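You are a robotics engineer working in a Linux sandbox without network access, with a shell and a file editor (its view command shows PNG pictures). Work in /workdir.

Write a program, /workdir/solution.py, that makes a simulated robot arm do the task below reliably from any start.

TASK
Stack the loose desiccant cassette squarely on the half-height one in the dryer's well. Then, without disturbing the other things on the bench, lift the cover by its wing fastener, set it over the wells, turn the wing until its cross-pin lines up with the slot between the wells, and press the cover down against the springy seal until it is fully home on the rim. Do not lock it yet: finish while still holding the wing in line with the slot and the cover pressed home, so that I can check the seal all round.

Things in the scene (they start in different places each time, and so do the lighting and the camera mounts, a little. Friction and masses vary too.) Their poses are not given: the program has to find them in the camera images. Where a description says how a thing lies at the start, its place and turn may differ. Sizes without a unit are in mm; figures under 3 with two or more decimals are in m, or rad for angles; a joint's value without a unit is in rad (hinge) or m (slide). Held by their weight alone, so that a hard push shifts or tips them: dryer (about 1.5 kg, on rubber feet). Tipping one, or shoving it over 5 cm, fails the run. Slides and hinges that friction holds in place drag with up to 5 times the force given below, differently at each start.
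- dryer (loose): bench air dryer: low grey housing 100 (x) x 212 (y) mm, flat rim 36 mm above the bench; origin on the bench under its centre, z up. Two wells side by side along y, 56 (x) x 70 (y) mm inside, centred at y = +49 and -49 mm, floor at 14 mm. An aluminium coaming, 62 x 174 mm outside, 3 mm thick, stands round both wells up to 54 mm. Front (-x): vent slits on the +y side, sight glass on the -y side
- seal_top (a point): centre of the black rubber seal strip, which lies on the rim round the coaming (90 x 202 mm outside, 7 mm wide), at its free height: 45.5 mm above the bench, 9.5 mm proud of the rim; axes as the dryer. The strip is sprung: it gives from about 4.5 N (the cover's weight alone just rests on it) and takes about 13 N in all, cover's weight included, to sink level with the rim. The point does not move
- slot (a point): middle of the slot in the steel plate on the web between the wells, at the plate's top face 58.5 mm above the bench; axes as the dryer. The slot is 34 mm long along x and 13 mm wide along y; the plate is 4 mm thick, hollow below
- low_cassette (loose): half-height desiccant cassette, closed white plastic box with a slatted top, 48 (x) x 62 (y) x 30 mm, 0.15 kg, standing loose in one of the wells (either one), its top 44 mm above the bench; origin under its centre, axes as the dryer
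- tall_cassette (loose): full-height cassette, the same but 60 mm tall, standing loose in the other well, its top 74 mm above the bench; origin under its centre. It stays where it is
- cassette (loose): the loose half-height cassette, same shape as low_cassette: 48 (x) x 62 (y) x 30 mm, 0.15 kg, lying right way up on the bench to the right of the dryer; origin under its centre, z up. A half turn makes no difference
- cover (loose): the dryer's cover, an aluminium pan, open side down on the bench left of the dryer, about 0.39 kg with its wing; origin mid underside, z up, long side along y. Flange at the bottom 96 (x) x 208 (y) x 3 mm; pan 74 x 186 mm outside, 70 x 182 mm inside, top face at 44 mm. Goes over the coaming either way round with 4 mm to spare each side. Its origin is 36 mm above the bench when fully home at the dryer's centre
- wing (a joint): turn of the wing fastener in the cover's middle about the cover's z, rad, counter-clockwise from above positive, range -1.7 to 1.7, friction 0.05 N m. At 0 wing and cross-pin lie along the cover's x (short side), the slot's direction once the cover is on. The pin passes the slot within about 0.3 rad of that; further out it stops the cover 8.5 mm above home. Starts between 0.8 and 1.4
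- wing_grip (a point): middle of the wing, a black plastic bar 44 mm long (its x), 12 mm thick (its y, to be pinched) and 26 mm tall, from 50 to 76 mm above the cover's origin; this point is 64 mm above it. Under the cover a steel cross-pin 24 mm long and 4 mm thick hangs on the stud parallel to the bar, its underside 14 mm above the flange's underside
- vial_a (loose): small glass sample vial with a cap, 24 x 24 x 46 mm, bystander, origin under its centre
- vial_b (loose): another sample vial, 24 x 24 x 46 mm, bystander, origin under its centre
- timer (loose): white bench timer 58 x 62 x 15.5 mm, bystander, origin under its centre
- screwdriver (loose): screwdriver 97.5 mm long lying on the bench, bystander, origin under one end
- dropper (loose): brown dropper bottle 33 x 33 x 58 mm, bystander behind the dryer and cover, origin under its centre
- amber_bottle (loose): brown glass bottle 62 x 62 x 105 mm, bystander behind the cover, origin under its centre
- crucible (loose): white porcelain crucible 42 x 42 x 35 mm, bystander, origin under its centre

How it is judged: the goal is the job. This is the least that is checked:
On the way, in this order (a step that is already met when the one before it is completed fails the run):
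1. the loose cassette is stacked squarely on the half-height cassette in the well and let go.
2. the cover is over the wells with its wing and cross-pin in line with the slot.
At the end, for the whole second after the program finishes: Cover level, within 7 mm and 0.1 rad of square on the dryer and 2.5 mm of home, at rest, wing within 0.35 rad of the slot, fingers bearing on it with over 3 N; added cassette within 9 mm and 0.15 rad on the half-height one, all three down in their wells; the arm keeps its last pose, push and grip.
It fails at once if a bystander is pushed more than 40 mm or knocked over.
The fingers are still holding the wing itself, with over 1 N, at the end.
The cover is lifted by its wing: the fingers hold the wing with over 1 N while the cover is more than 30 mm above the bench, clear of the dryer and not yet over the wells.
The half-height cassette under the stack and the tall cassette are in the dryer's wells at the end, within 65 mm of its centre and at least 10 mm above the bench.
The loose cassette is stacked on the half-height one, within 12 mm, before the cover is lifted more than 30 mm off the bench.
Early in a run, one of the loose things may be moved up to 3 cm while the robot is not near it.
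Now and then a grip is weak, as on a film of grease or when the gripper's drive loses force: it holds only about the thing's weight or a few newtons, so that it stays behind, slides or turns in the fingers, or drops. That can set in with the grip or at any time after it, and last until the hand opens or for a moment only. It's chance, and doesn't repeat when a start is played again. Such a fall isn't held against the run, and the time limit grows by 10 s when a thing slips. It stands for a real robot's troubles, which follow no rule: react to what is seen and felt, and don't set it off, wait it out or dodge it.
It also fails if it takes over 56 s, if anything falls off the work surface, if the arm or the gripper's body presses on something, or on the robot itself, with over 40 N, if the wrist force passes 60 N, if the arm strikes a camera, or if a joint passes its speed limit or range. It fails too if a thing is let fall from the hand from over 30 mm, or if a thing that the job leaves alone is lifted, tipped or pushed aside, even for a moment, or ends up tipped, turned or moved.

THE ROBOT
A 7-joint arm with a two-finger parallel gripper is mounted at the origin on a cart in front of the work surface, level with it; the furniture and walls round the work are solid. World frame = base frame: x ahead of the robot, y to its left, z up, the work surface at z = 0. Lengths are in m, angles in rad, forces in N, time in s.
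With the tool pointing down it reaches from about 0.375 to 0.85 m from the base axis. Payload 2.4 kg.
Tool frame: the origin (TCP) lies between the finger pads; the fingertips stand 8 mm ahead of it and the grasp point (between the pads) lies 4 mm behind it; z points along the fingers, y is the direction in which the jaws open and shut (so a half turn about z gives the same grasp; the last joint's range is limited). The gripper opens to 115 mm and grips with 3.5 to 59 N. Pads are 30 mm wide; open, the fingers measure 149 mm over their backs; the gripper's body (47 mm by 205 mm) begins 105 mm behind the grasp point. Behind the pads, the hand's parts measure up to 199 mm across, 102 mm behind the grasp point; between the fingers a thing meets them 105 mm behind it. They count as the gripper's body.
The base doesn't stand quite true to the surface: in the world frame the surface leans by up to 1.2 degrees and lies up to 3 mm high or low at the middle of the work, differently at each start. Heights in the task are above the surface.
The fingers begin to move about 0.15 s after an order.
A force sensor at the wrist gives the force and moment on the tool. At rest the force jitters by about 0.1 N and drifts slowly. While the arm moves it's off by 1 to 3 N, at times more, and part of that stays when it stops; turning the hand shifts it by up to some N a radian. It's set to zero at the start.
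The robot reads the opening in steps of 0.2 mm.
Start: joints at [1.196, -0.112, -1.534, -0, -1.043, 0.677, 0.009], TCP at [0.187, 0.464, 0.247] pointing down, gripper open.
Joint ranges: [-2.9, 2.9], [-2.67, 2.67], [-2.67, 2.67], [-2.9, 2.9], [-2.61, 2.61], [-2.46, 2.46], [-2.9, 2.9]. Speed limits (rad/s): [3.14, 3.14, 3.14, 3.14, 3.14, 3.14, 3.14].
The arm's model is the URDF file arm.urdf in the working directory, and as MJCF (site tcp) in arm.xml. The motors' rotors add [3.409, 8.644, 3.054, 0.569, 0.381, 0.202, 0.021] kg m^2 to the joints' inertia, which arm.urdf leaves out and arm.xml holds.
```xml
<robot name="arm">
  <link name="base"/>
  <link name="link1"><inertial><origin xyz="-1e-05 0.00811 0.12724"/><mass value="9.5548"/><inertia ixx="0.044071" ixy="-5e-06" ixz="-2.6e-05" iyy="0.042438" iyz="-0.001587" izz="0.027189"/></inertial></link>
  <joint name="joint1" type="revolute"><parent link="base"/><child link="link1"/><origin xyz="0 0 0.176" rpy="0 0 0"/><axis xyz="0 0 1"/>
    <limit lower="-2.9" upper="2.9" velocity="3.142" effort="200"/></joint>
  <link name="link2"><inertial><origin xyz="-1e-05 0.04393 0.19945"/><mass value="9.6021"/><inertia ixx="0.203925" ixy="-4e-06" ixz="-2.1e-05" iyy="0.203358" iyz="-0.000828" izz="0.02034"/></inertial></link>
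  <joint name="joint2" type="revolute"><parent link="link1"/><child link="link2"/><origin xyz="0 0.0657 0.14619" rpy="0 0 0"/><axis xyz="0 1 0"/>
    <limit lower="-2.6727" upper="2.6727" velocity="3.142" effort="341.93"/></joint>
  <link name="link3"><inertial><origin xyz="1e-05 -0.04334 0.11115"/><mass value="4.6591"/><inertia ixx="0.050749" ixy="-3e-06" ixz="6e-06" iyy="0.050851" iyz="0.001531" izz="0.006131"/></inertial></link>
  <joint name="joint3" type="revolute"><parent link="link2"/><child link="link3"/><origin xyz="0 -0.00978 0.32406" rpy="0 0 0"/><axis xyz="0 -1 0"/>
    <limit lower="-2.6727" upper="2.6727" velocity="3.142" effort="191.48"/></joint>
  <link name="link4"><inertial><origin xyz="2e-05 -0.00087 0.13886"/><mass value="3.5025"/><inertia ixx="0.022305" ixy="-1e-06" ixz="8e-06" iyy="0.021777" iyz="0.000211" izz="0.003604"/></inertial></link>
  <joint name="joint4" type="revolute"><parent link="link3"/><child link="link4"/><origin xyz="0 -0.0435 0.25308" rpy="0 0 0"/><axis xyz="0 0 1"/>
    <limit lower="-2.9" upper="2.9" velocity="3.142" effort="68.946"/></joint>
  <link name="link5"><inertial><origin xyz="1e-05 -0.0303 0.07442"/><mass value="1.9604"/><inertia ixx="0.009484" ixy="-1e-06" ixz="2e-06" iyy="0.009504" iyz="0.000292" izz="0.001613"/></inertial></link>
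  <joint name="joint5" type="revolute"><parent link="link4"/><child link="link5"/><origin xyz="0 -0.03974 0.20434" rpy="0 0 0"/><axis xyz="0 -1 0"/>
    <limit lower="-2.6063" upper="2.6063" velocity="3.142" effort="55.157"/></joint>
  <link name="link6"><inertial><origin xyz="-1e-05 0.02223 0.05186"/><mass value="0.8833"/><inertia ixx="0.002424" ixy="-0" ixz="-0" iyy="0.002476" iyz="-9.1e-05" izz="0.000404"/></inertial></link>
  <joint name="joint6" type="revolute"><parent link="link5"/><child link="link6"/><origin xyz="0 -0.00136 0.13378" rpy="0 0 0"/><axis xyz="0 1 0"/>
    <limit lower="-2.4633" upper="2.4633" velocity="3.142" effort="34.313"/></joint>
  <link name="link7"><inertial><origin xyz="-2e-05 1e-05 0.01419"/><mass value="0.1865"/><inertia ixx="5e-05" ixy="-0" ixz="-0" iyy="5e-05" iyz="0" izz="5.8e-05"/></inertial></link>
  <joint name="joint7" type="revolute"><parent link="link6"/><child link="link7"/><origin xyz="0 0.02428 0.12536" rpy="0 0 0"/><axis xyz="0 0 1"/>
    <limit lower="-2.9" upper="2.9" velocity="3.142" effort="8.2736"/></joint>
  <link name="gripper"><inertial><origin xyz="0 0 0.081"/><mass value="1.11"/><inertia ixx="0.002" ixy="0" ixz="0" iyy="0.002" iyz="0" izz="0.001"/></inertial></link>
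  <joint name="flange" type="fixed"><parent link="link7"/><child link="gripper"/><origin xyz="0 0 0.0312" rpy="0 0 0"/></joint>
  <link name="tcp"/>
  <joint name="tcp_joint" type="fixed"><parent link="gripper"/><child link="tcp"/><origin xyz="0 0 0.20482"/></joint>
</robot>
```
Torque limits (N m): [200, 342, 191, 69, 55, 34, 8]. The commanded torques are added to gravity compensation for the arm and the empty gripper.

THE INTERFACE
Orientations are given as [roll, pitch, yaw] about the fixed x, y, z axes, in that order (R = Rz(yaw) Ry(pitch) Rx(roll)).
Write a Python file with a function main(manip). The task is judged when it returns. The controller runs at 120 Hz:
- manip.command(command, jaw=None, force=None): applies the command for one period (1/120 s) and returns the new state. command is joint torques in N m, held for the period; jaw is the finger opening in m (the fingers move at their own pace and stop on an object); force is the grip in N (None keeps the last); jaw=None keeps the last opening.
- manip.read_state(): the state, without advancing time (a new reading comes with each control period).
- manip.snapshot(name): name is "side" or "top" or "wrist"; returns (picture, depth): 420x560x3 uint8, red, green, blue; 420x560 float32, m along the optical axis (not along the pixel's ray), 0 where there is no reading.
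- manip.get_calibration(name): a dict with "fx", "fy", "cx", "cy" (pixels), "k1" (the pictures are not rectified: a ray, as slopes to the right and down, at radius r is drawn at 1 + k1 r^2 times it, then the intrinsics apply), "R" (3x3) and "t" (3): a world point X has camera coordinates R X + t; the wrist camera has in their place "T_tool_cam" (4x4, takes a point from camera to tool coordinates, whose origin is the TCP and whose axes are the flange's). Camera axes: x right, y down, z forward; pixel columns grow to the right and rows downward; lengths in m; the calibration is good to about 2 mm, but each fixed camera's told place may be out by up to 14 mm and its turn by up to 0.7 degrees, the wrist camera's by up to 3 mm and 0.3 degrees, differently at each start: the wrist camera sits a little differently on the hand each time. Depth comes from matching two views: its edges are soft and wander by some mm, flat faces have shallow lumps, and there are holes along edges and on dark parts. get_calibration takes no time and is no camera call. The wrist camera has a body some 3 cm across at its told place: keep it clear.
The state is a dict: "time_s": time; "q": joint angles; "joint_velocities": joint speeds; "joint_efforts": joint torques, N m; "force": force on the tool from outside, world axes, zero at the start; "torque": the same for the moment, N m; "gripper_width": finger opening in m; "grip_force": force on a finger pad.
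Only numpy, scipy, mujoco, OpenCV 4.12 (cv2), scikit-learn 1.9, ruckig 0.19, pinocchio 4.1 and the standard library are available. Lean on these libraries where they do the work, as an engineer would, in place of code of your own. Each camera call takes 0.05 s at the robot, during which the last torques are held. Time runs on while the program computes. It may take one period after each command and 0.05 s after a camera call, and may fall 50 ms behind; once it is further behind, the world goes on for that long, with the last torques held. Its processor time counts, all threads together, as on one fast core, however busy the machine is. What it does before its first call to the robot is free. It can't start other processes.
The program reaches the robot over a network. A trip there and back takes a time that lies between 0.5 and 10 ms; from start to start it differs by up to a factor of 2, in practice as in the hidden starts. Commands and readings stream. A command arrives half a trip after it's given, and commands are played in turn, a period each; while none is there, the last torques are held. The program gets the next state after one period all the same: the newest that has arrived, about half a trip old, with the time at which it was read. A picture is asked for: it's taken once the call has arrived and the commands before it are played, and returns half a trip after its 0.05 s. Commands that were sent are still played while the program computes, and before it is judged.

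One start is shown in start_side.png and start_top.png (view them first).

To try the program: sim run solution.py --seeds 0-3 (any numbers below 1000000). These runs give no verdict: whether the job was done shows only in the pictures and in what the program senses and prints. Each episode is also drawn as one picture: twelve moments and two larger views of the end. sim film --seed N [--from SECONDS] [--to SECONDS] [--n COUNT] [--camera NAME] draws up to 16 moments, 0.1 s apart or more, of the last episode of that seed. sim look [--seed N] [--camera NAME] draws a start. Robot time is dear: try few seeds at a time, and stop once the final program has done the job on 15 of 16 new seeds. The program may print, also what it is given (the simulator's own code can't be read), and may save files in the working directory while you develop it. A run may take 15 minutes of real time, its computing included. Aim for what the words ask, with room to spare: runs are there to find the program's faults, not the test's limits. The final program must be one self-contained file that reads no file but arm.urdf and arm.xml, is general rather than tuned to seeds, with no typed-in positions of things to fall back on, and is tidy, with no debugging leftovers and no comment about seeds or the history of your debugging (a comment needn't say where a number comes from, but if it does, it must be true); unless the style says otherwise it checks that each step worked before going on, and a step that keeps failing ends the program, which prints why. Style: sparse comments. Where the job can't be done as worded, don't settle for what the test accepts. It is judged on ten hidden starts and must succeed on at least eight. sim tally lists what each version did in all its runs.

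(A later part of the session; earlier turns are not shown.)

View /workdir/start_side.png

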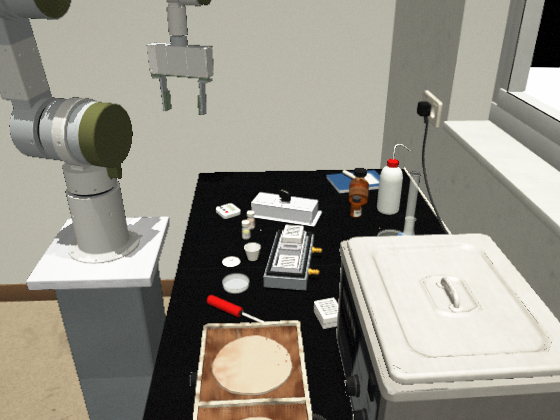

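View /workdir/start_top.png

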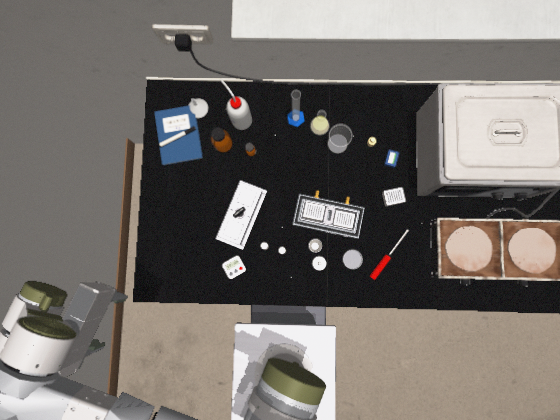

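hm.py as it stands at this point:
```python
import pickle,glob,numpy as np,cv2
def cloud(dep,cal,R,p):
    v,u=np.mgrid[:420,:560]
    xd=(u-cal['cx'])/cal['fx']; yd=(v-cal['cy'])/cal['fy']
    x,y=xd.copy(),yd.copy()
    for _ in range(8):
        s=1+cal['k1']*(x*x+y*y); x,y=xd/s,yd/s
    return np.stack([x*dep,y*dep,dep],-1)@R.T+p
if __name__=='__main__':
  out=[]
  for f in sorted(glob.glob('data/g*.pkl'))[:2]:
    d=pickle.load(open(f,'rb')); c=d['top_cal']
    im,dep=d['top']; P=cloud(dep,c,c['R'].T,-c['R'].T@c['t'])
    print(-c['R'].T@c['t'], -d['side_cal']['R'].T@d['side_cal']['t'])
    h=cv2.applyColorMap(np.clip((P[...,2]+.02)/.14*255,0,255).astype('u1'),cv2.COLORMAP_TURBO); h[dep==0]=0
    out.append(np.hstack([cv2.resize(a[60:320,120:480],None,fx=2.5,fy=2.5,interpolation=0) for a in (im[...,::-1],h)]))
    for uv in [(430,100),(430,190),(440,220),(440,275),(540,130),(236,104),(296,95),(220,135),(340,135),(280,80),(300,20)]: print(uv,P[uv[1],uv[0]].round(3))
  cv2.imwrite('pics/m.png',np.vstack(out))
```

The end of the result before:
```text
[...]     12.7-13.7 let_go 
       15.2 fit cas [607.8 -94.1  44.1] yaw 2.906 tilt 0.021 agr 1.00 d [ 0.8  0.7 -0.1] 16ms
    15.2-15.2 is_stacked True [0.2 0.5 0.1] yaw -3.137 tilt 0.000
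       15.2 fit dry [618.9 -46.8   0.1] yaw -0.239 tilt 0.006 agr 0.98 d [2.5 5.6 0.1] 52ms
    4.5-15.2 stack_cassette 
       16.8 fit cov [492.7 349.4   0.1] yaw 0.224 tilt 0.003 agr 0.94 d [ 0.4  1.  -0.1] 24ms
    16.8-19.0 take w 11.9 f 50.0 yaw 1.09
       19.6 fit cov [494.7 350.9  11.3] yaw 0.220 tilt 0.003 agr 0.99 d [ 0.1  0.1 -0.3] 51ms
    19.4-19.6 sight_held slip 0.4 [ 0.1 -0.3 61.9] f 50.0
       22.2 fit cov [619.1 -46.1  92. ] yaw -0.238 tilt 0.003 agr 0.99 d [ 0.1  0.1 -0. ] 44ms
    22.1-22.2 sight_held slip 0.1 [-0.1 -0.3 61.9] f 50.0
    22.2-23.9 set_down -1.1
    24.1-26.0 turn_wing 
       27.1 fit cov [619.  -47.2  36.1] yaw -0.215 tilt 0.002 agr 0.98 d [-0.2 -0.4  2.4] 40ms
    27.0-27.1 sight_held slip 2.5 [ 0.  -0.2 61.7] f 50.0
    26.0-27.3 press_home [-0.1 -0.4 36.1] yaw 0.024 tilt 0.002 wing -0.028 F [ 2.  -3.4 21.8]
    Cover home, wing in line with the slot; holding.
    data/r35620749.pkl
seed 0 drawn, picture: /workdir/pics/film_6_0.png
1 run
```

View /workdir/pics/film_6_0.png

```bash
cd /workdir; cat > lg.py <<'E'
import pickle,sys,numpy as np,cv2
np.set_printoptions(linewidth=220,suppress=True,precision=1)
V,L,C=pickle.load(open(sys.argv[1],'rb'))
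a,b,st=float(sys.argv[2]),float(sys.argv[3]),int(sys.argv[4])
print('maxv',abs(L[:,15:22]).max(0)/3.14*100, L[abs(L[:,15:22]).max(1).argmax(),0])
for r in L[(L[:,0]>a)&(L[:,0]<b)][::st]: print(f"{r[0]:.2f}",(r[1:8]-r[8:15])*1e3,r[29:32]*1e3,f"{r[32]:.3f}",r[35:38],f"{r[38]*1e3:.1f} {r[39]:.1f}")
ims=[v['im'][...,::-1].copy() for v in V]
for im,v in zip(ims,V): cv2.putText(im,f"{v['t']:.1f}",(5,25),0,.8,(0,255,255),2)
while len(ims)%4: ims.append(ims[0]*0)
cv2.imwrite('pics/m.png',cv2.resize(np.vstack([np.hstack(ims[i:i+4]) for i in range(0,len(ims),4)]),None,fx=.75,fy=.75,interpolation=cv2.INTER_AREA))
E
python lg.py data/r35620749.pkl 11.9 13 5;python lg.py data/r35620749.pkl 23.2 28 6
```

View /workdir/pics/m.png

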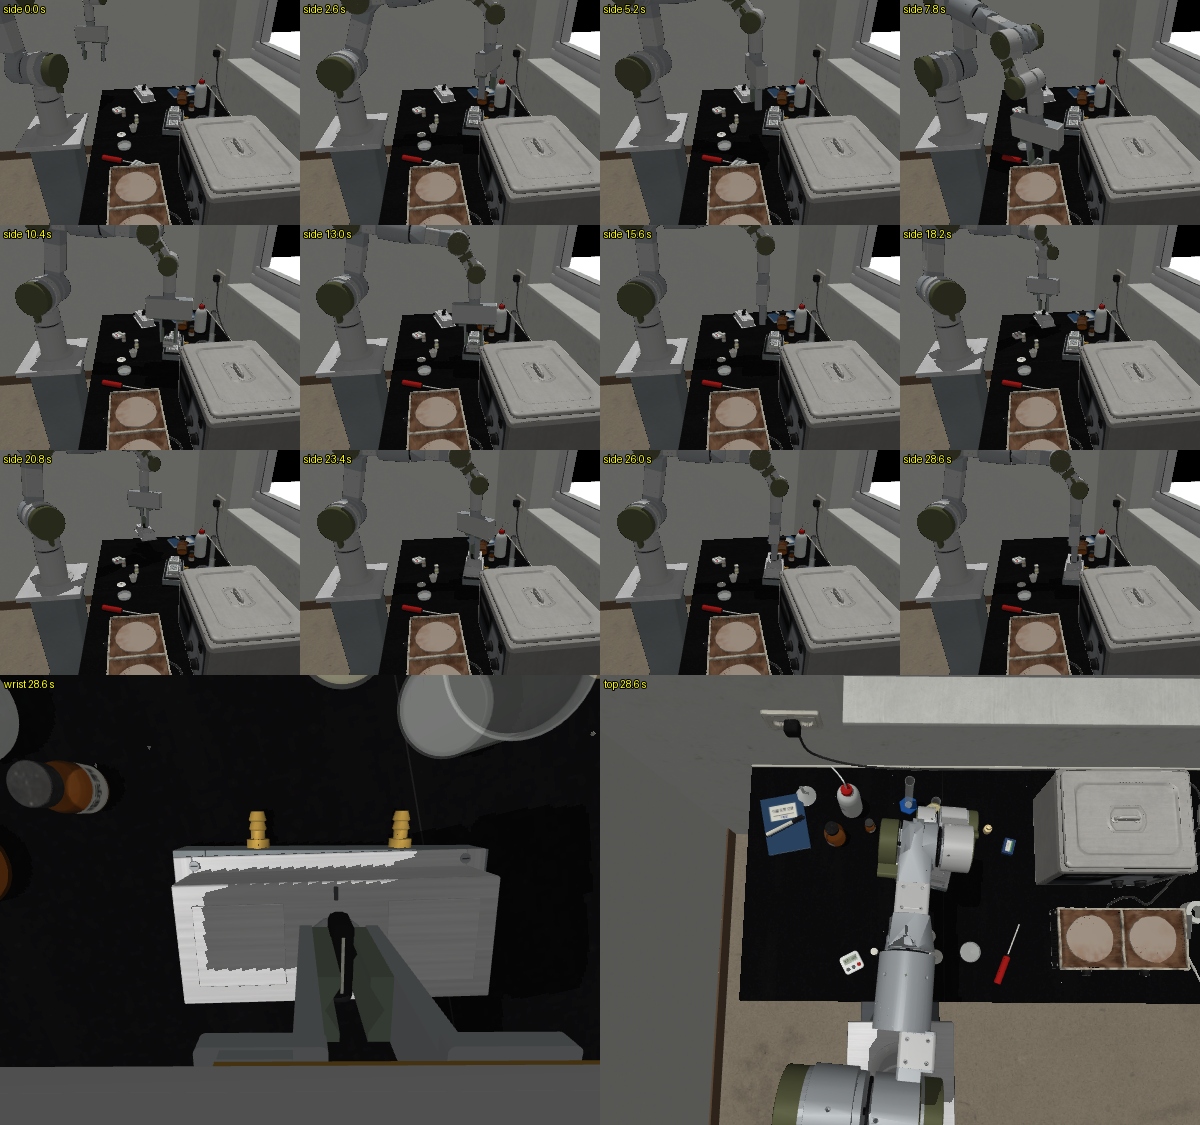

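```text
maxv [39.3 31.9 32.2  5.4 13.  13.5 83.8] 5.275
11.91 [ 0.4  1.1 -1.   0.2  0.3 -0.3  1.9] [607.7 -94.7  83.1] 1.328 [-0.1  0.2 -0.3] 47.9 30.0
11.95 [ 0.4  0.6 -0.6  0.1  0.4 -0.3  1.9] [607.7 -94.7  83.1] 1.328 [-0.   0.3 -1.3] 47.9 30.0
11.99 [ 0.4  0.6 -0.6  0.1  0.4 -0.4  1.9] [607.7 -94.7  83.1] 1.328 [-0.3  0.5 -1.1] 47.9 30.0
12.03 [ 0.4  0.9 -1.   0.2  0.4 -0.6  1.9] [607.7 -94.7  82.8] 1.328 [-0.2  0.  -0.4] 47.9 30.0
12.07 [ 0.4  1.  -1.2  0.3  0.5 -0.7  1.9] [607.7 -94.7  82.2] 1.328 [0.4 0.4 0.3] 47.9 30.0
12.12 [ 0.4  0.3 -0.5  0.2  0.9 -0.7  2. ] [607.7 -94.7  81.4] 1.328 [ 0.1  0.2 -0.2] 47.9 30.0
12.16 [ 0.4 -0.6  0.6  0.   1.2 -0.7  2. ] [607.7 -94.7  80.5] 1.328 [-0.4  0.6 -1.8] 47.9 30.0
12.20 [ 0.5 -0.8  0.9  0.   1.4 -0.9  2.1] [607.7 -94.7  79.6] 1.328 [-0.8  0.2 -1.4] 47.9 30.0
12.24 [ 0.5 -0.2  0.4  0.1  1.2 -0.8  2.1] [607.7 -94.7  78.6] 1.328 [-0.6  0.6 -1. ] 47.9 30.0
12.28 [ 0.5  0.4 -0.5  0.2  0.6 -0.5  2.1] [607.7 -94.7  77.7] 1.328 [-0.1  0.6 -0.3] 47.9 30.0
12.32 [ 0.5  0.6 -0.8  0.2  0.2 -0.2  2.2] [607.7 -94.7  76.8] 1.328 [ 0.1  0.6 -0. ] 47.9 30.0
12.37 [ 0.5  0.2 -0.3  0.1  0.3 -0.2  2.2] [607.7 -94.7  75.9] 1.328 [-0.1  0.7 -0.8] 47.9 30.0
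12.41 [ 0.6 -0.1  0.2  0.1  0.8 -0.5  2.3] [607.7 -94.7  75. ] 1.328 [-1.   0.7 -1.3] 47.9 30.0
12.45 [ 0.6 -0.1  0.2  0.   1.  -0.7  2.3] [607.7 -94.7  74.1] 1.328 [-1.1  0.5 -0.9] 47.9 30.0
12.49 [ 0.6  0.2 -0.2  0.1  0.8 -0.7  2.3] [607.7 -94.7  73.1] 1.328 [-0.5  0.8 -0.6] 47.9 30.0
12.53 [ 0.6  0.5 -0.6  0.1  0.5 -0.4  2.4] [607.7 -94.7  72.2] 1.328 [-0.   0.9 -0.1] 47.9 30.0
12.57 [ 0.6  0.5 -0.6  0.1  0.3 -0.3  2.4] [607.7 -94.7  71.3] 1.328 [ 0.1  0.7 -0.3] 47.9 30.0
12.62 [ 0.6  0.3 -0.3  0.1  0.5 -0.4  2.4] [607.7 -94.7  70.4] 1.328 [-0.4  0.6 -0.3] 47.9 30.0
12.66 [ 0.6  0.1 -0.1  0.   0.7 -0.6  2.5] [607.7 -94.7  69.5] 1.328 [-0.4  0.3 -0.7] 47.9 30.0
12.70 [ 0.7  0.1 -0.1  0.1  0.8 -0.8  2.7] [607.7 -94.7  68.6] 1.328 [-0.5 -0.1  1.8] 47.9 30.0
12.74 [ 0.1  0.  -0.2 -0.1  0.  -0.1  0.1] [607.  -95.1  68.5] 1.330 [-1.3  0.6  2.7] 47.9 30.0
12.78 [-0.   0.3 -0.1  0.1 -0.2  0.6 -0.1] [607.  -95.1  68.5] 1.330 [-0.3  0.3  0.3] 47.9 30.0
12.82 [-0.1  0.1 -0.2  0.1 -0.3  0.6 -0.2] [607.  -95.1  68.5] 1.330 [-0.1  0.2  1.7] 47.9 30.0
12.87 [ 0.1  0.2 -0.2 -0.  -0.3  0.6 -0.2] [607.  -95.1  68.5] 1.330 [-0.1  0.5  0.9] 47.9 30.0
12.91 [-0.   0.1 -0.1  0.1 -0.3  0.6 -0.1] [607.  -95.1  68.5] 1.330 [-0.2  0.2  0.7] 49.9 0.0
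12.95 [-0.1  0.1 -0.1 -0.  -0.2  0.6 -0.1] [607.  -95.1  68.5] 1.330 [-0.3  0.4  0.7] 53.7 0.0
12.99 [-0.   0.1 -0.  -0.  -0.2  0.6 -0.1] [607.  -95.1  68.5] 1.330 [-0.2  0.3  0.7] 58.0 0.0
maxv [39.3 31.9 32.2  5.4 13.  13.5 83.8] 5.275
23.21 [-0.1  0.5 -0.5  0.5  1.  -0.5 -0.7] [618.9 -46.6 121. ] 0.628 [ 1.5 -0.1 -2.2] 11.9 50.0
23.26 [-0.1 -0.4  0.5  0.3  1.2 -0.3 -0.7] [618.9 -46.6 119.9] 0.628 [ 1.3 -0.3 -3.2] 11.9 50.0
23.31 [-0.  -0.7  1.   0.3  1.4 -0.4 -0.7] [618.9 -46.6 118.8] 0.628 [ 0.9 -0.1 -4. ] 11.9 50.0
23.36 [-0.  -0.   0.4  0.4  1.3 -0.5 -0.7] [618.9 -46.6 117.7] 0.628 [ 1.4 -0.2 -3.2] 11.9 50.0
23.41 [-0.   0.5 -0.4  0.5  0.7 -0.2 -0.7] [618.9 -46.6 116.6] 0.628 [ 2.  -0.4 -2.3] 11.9 50.0
23.46 [-0.   0.3 -0.5  0.4  0.3  0.2 -0.7] [618.9 -46.6 115.5] 0.628 [ 2.1 -0.4 -2.4] 11.9 50.0
23.51 [ 0.  -0.1  0.   0.4  0.6 -0.  -0.7] [618.9 -46.6 114.4] 0.628 [ 1.5  0.3 -3.4] 11.9 50.0
23.56 [ 0.1 -0.2  0.3  0.4  1.1 -0.5 -0.7] [618.9 -46.6 113.3] 0.628 [ 1.6 -0.3 -3.6] 11.9 50.0
23.61 [ 0.1  0.2 -0.1  0.4  1.  -0.7 -0.7] [618.9 -46.6 112.2] 0.628 [ 1.6 -0.4 -3.3] 11.9 50.0
23.66 [ 0.1  0.5 -0.6  0.5  0.6 -0.4 -0.7] [618.9 -46.6 111.1] 0.628 [ 1.5 -0.5 -2.9] 11.9 50.0
23.71 [ 0.1  0.4 -0.5  0.5  0.4 -0.2 -0.7] [618.9 -46.6 110. ] 0.628 [ 1.5 -0.6 -2.5] 11.9 50.0
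23.76 [ 0.1  0.1 -0.2  0.4  0.6 -0.3 -0.7] [618.9 -46.6 108.9] 0.628 [ 1.5 -0.1 -3.1] 11.9 50.0
23.81 [ 0.2  0.  -0.   0.4  0.9 -0.6 -0.7] [618.9 -46.6 107.8] 0.628 [ 1.7 -0.2 -3.4] 11.9 50.0
23.86 [ 0.2  0.5 -0.7  0.4  1.  -1.6 -0.7] [618.9 -46.6 106.7] 0.628 [ 0.7 -0.3  1. ] 11.9 50.0
23.91 [ 0.2  1.  -1.4  0.5  1.  -2.9 -0.7] [618.9 -46.6 105.6] 0.628 [ 0.7 -0.6  2.4] 11.9 50.0
23.96 [ 0.1 -0.2 -0.1 -0.  -0.1 -0.1  0. ] [618.3 -46.9 106.3] 0.627 [ 0.5 -0.2 10.8] 11.9 50.0
24.01 [ 0.1 -0.2  0.3 -0.1 -0.2  0.4  0. ] [618.3 -46.9 106.7] 0.627 [ 0.3 -0.2  4.4] 11.9 50.0
24.06 [-0.  -0.8  0.6  0.  -0.7  0.4  0. ] [618.3 -46.9 107.2] 0.627 [ 0.8 -0.4  3.4] 11.9 50.0
24.11 [ 0.1 -0.8  0.7 -0.1 -0.7  0.5  0.1] [618.3 -46.9 107.3] 0.627 [ 1.  -0.1  3.3] 11.9 50.0
24.16 [ 0.  -0.8  0.7 -0.  -0.7  0.5  1.8] [618.3 -46.8 107.3] 0.625 [ 0.9 -0.4  3.6] 11.9 50.0
24.21 [ 0.  -0.8  0.7 -0.  -0.7  0.5  6.9] [618.3 -46.8 107.3] 0.618 [ 0.9 -0.4  3.3] 11.9 50.0
24.26 [-0.  -0.8  0.7  0.  -0.7  0.5 15.4] [618.3 -46.8 107.3] 0.604 [ 1.3 -0.5  3.4] 11.9 50.0
24.31 [ 0.  -0.7  0.7  0.1 -0.7  0.6 21.1] [618.3 -46.8 107.3] 0.582 [ 1.1 -0.8  3.4] 11.9 50.0
24.36 [ 0.  -0.7  0.8  0.1 -0.7  0.6 23.4] [618.3 -46.8 107.3] 0.552 [ 0.5 -0.6  3.6] 11.9 50.0
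24.41 [ 0.  -0.6  0.8  0.1 -0.6  0.7 23.7] [618.3 -46.8 107.3] 0.514 [ 0.9 -0.7  3.5] 11.9 50.0
24.46 [ 0.1 -0.6  0.9  0.2 -0.6  0.7 23. ] [618.3 -46.7 107.3] 0.468 [ 0.5 -1.1  3.1] 11.9 50.0
24.51 [ 0.1 -0.6  0.8  0.2 -0.4  0.7 22.1] [618.4 -46.7 107.3] 0.414 [ 0.7 -1.6  2.4] 11.9 50.0
24.56 [ 0.1 -0.6  0.7  0.3 -0.4  0.8 21.4] [618.4 -46.6 107.3] 0.352 [ 1.1 -0.9  2.8] 11.9 50.0
24.61 [ 0.1 -0.5  0.7  0.4 -0.2  0.7 20.8] [618.4 -46.6 107.3] 0.283 [ 1.8 -1.2  2.3] 11.9 50.0
24.66 [ 0.2 -0.4  0.6  0.4 -0.1  0.7 20.2] [618.4 -46.5 107.3] 0.209 [ 0.7 -0.6  2. ] 11.9 50.0
24.71 [ 0.2 -0.3  0.6  0.5 -0.   0.7 19.2] [618.5 -46.5 107.3] 0.133 [ 0.3 -1.8  1.5] 11.9 50.0
24.76 [ 0.2 -0.2  0.7  0.6  0.   0.8 18. ] [618.5 -46.4 107.3] 0.059 [ 0.3 -2.   1. ] 11.9 50.0
24.81 [ 0.3 -0.1  0.6  0.7  0.1  0.8 16.4] [618.5 -46.4 107.3] -0.009 [ 0.1 -1.6  1.5] 11.9 50.0
24.86 [ 0.3 -0.   0.7  0.7  0.2  0.8 14.6] [618.6 -46.3 107.3] -0.071 [ 1.4 -1.9  1.3] 11.9 50.0
24.91 [ 0.3  0.1  0.7  0.8  0.2  0.9 13.1] [618.6 -46.3 107.3] -0.124 [ 0.6 -1.7  1.3] 11.9 50.0
24.96 [ 0.3  0.1  0.8  0.9  0.3  0.9 11.7] [618.6 -46.2 107.3] -0.170 [ 0.8 -1.9  1.3] 11.9 50.0
25.01 [ 0.3  0.1  0.8  0.9  0.3  1.  10.4] [618.6 -46.2 107.3] -0.207 [ 0.5 -3.1  1.4] 11.9 50.0
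25.06 [0.4 0.2 0.7 0.9 0.4 0.9 9. ] [618.6 -46.2 107.3] -0.237 [ 1.1 -2.5  1.3] 11.9 50.0
25.11 [0.4 0.2 0.8 1.  0.4 1.  7.7] [618.6 -46.2 107.3] -0.258 [ 0.8 -2.6  1. ] 11.9 50.0
25.16 [0.4 0.2 0.8 1.  0.4 1.  6.3] [618.6 -46.2 107.3] -0.271 [ 0.7 -3.   1.5] 11.9 50.0
25.21 [0.4 0.2 0.8 1.  0.4 1.  5.1] [618.6 -46.1 107.3] -0.277 [ 0.9 -2.7  1.5] 11.9 50.0
25.26 [0.4 0.2 0.8 1.  0.4 1.  4.6] [618.6 -46.1 107.3] -0.279 [ 0.7 -2.7  1.3] 11.9 50.0
25.31 [0.4 0.2 0.8 1.  0.4 1.  4.6] [618.6 -46.1 107.3] -0.279 [ 0.8 -2.7  1.5] 11.9 50.0
25.36 [0.4 0.2 0.8 1.  0.4 1.  4.6] [618.6 -46.1 107.3] -0.279 [ 0.8 -2.6  1.3] 11.9 50.0
25.41 [0.4 0.2 0.8 1.  0.4 1.  4.6] [618.6 -46.1 107.3] -0.279 [ 0.7 -2.5  1.3] 11.9 50.0
25.46 [0.4 0.2 0.8 1.  0.4 1.  4.5] [618.6 -46.1 107.3] -0.279 [ 0.6 -2.6  1.3] 11.9 50.0
25.51 [0.4 0.2 0.8 1.  0.4 1.  2.8] [618.6 -46.1 107.3] -0.277 [ 0.8 -2.7  1.4] 11.9 50.0
25.56 [ 0.4  0.2  0.8  0.9  0.4  1.  -2.7] [618.6 -46.2 107.3] -0.271 [ 0.7 -2.6  1.1] 11.9 50.0
25.61 [  0.4   0.2   0.8   0.9   0.4   1.  -11.1] [618.6 -46.2 107.3] -0.261 [ 0.9 -2.7  1.3] 11.9 50.0
25.66 [  0.4   0.2   0.7   0.8   0.3   1.1 -20.2] [618.6 -46.2 107.3] -0.250 [ 0.7 -2.4  1.2] 11.9 50.0
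25.71 [  0.4   0.2   0.7   0.9   0.1   1.3 -24.7] [618.6 -46.2 107.3] -0.242 [ 1.  -2.7  1.3] 11.9 50.0
25.76 [  0.5   0.2   0.6   0.9   0.    1.4 -24.7] [618.6 -46.2 107.3] -0.239 [ 1.5 -2.5  1.6] 11.9 50.0
25.81 [  0.4   0.2   0.6   0.9  -0.    1.5 -22.7] [618.6 -46.2 107.3] -0.239 [ 1.6 -2.8  1.4] 11.9 50.0
25.86 [  0.5   0.2   0.6   0.9  -0.1   1.6 -19.9] [618.6 -46.2 107.3] -0.239 [ 1.9 -2.7  1.4] 11.9 50.0
25.91 [  0.5   0.2   0.6   0.9  -0.1   1.7 -16.7] [618.6 -46.2 107.3] -0.239 [ 1.9 -2.7  1.4] 11.9 50.0
25.96 [  0.5   0.2   0.5   0.9  -0.2   1.7 -13.6] [618.6 -46.2 107.3] -0.239 [ 2.  -2.9  1.5] 11.9 50.0
26.01 [  0.5   0.2   0.5   0.9  -0.2   1.7 -10.7] [618.6 -46.2 107.2] -0.239 [ 2.1 -2.9  1.4] 11.9 50.0
26.06 [ 0.5  0.5  0.1  0.9  0.   1.3 -8.5] [618.6 -46.2 106.9] -0.239 [ 2.1 -2.9  1.6] 11.9 50.0
26.11 [ 0.5  1.  -0.7  0.9  0.4  0.5 -6.9] [618.6 -46.2 106.2] -0.239 [ 2.4 -2.9  1.7] 11.9 50.0
26.16 [ 0.5  1.  -1.7  0.9  0.8 -0.4 -5.7] [618.6 -46.2 105.4] -0.239 [ 2.4 -3.   1.6] 11.9 50.0
26.21 [ 0.5  0.7 -2.5  0.9  1.1 -1.  -4.9] [618.6 -46.2 104.7] -0.239 [ 2.5 -3.2  2.1] 11.9 50.0
26.26 [ 0.6  0.6 -2.7  0.7  1.1 -1.4 -4.5] [618.6 -46.2 103.9] -0.239 [ 3.3 -3.3  2.7] 11.9 50.0
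26.31 [ 0.6  0.6 -2.7  0.7  0.5 -2.1 -4.4] [618.6 -46.2 103.2] -0.239 [ 3.7 -3.3  3.3] 11.9 50.0
26.36 [ 0.6  0.6 -2.3  0.7  0.1 -2.2 -4.3] [618.6 -46.2 102.4] -0.239 [ 3.6 -3.6  4.3] 11.9 50.0
26.41 [ 0.6  0.5 -1.9  0.7  0.1 -1.6 -4.3] [618.6 -46.2 101.7] -0.239 [ 3.8 -3.4  5.1] 11.9 50.0
26.46 [ 0.6  0.5 -1.6  0.7  0.1 -1.2 -4.3] [618.6 -46.2 100.9] -0.239 [ 3.6 -3.2  6. ] 11.9 50.0
26.51 [ 0.6  0.6 -1.4  0.7  0.1 -0.9 -4.3] [618.6 -46.2 100.2] -0.239 [ 3.7 -3.   6.7] 11.9 50.0
26.56 [ 0.6  0.6 -1.3  0.7  0.1 -0.9 -4.3] [618.6 -46.2  99.4] -0.239 [ 3.7 -2.9  7.3] 11.9 50.0
26.61 [ 0.7  0.6 -1.2  0.7  0.  -0.8 -4.3] [618.6 -46.2  98.7] -0.239 [ 3.5 -3.   8.4] 11.9 50.0
26.66 [ 0.7  0.5 -1.1  0.7 -0.  -0.7 -4.3] [618.6 -46.2  97.9] -0.239 [ 3.6 -2.6  9. ] 11.9 50.0
26.71 [ 0.5  0.6 -1.1  0.9 -0.  -0.7 -4.3] [618.6 -46.2  97.2] -0.239 [ 3.4 -3.5  9.3] 11.9 50.0
26.76 [ 0.5  0.9 -1.7  1.   0.  -1.5 -4.3] [618.6 -46.2  96.4] -0.239 [ 3.  -3.6 11.4] 11.9 50.0
26.81 [ 0.5  1.4 -2.4  0.9  0.  -2.8 -4.3] [618.6 -46.2  95.7] -0.239 [ 2.2 -3.5 19.7] 11.9 50.0
26.86 [-0. -0. -0.  0.  0. -0. -0.] [619.1 -46.9  97.8] -0.244 [ 2.  -3.4 21.5] 11.9 50.0
26.91 [ 0.  0.  0. -0.  0.  0. -0.] [619.1 -46.9  97.8] -0.244 [ 2.  -3.3 21.7] 11.9 50.0
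26.96 [ 0. -0. -0.  0. -0.  0. -0.] [619.1 -46.9  97.8] -0.244 [ 2.  -3.4 21.9] 11.9 50.0
27.01 [ 0.  0. -0.  0.  0.  0. -0.] [619.1 -46.9  97.8] -0.244 [ 2.1 -3.5 21.8] 11.9 50.0
27.06 [ 0.  0.  0.  0.  0.  0. -0.] [619.1 -46.9  97.8] -0.244 [ 2.  -3.4 21.7] 11.9 50.0
27.11 [ 0.  0. -0. -0. -0.  0. -0.] [619.1 -46.9  97.8] -0.244 [ 2.1 -3.4 21.8] 11.9 50.0
27.21 [ 0.  0. -0.  0. -0.  0. -0.] [619.1 -46.9  97.8] -0.244 [ 1.9 -3.4 21.7] 11.9 50.0
27.26 [ 0.  0. -0.  0.  0.  0.  0.] [619.1 -46.9  97.8] -0.244 [ 2.1 -3.3 21.7] 11.9 50.0
```

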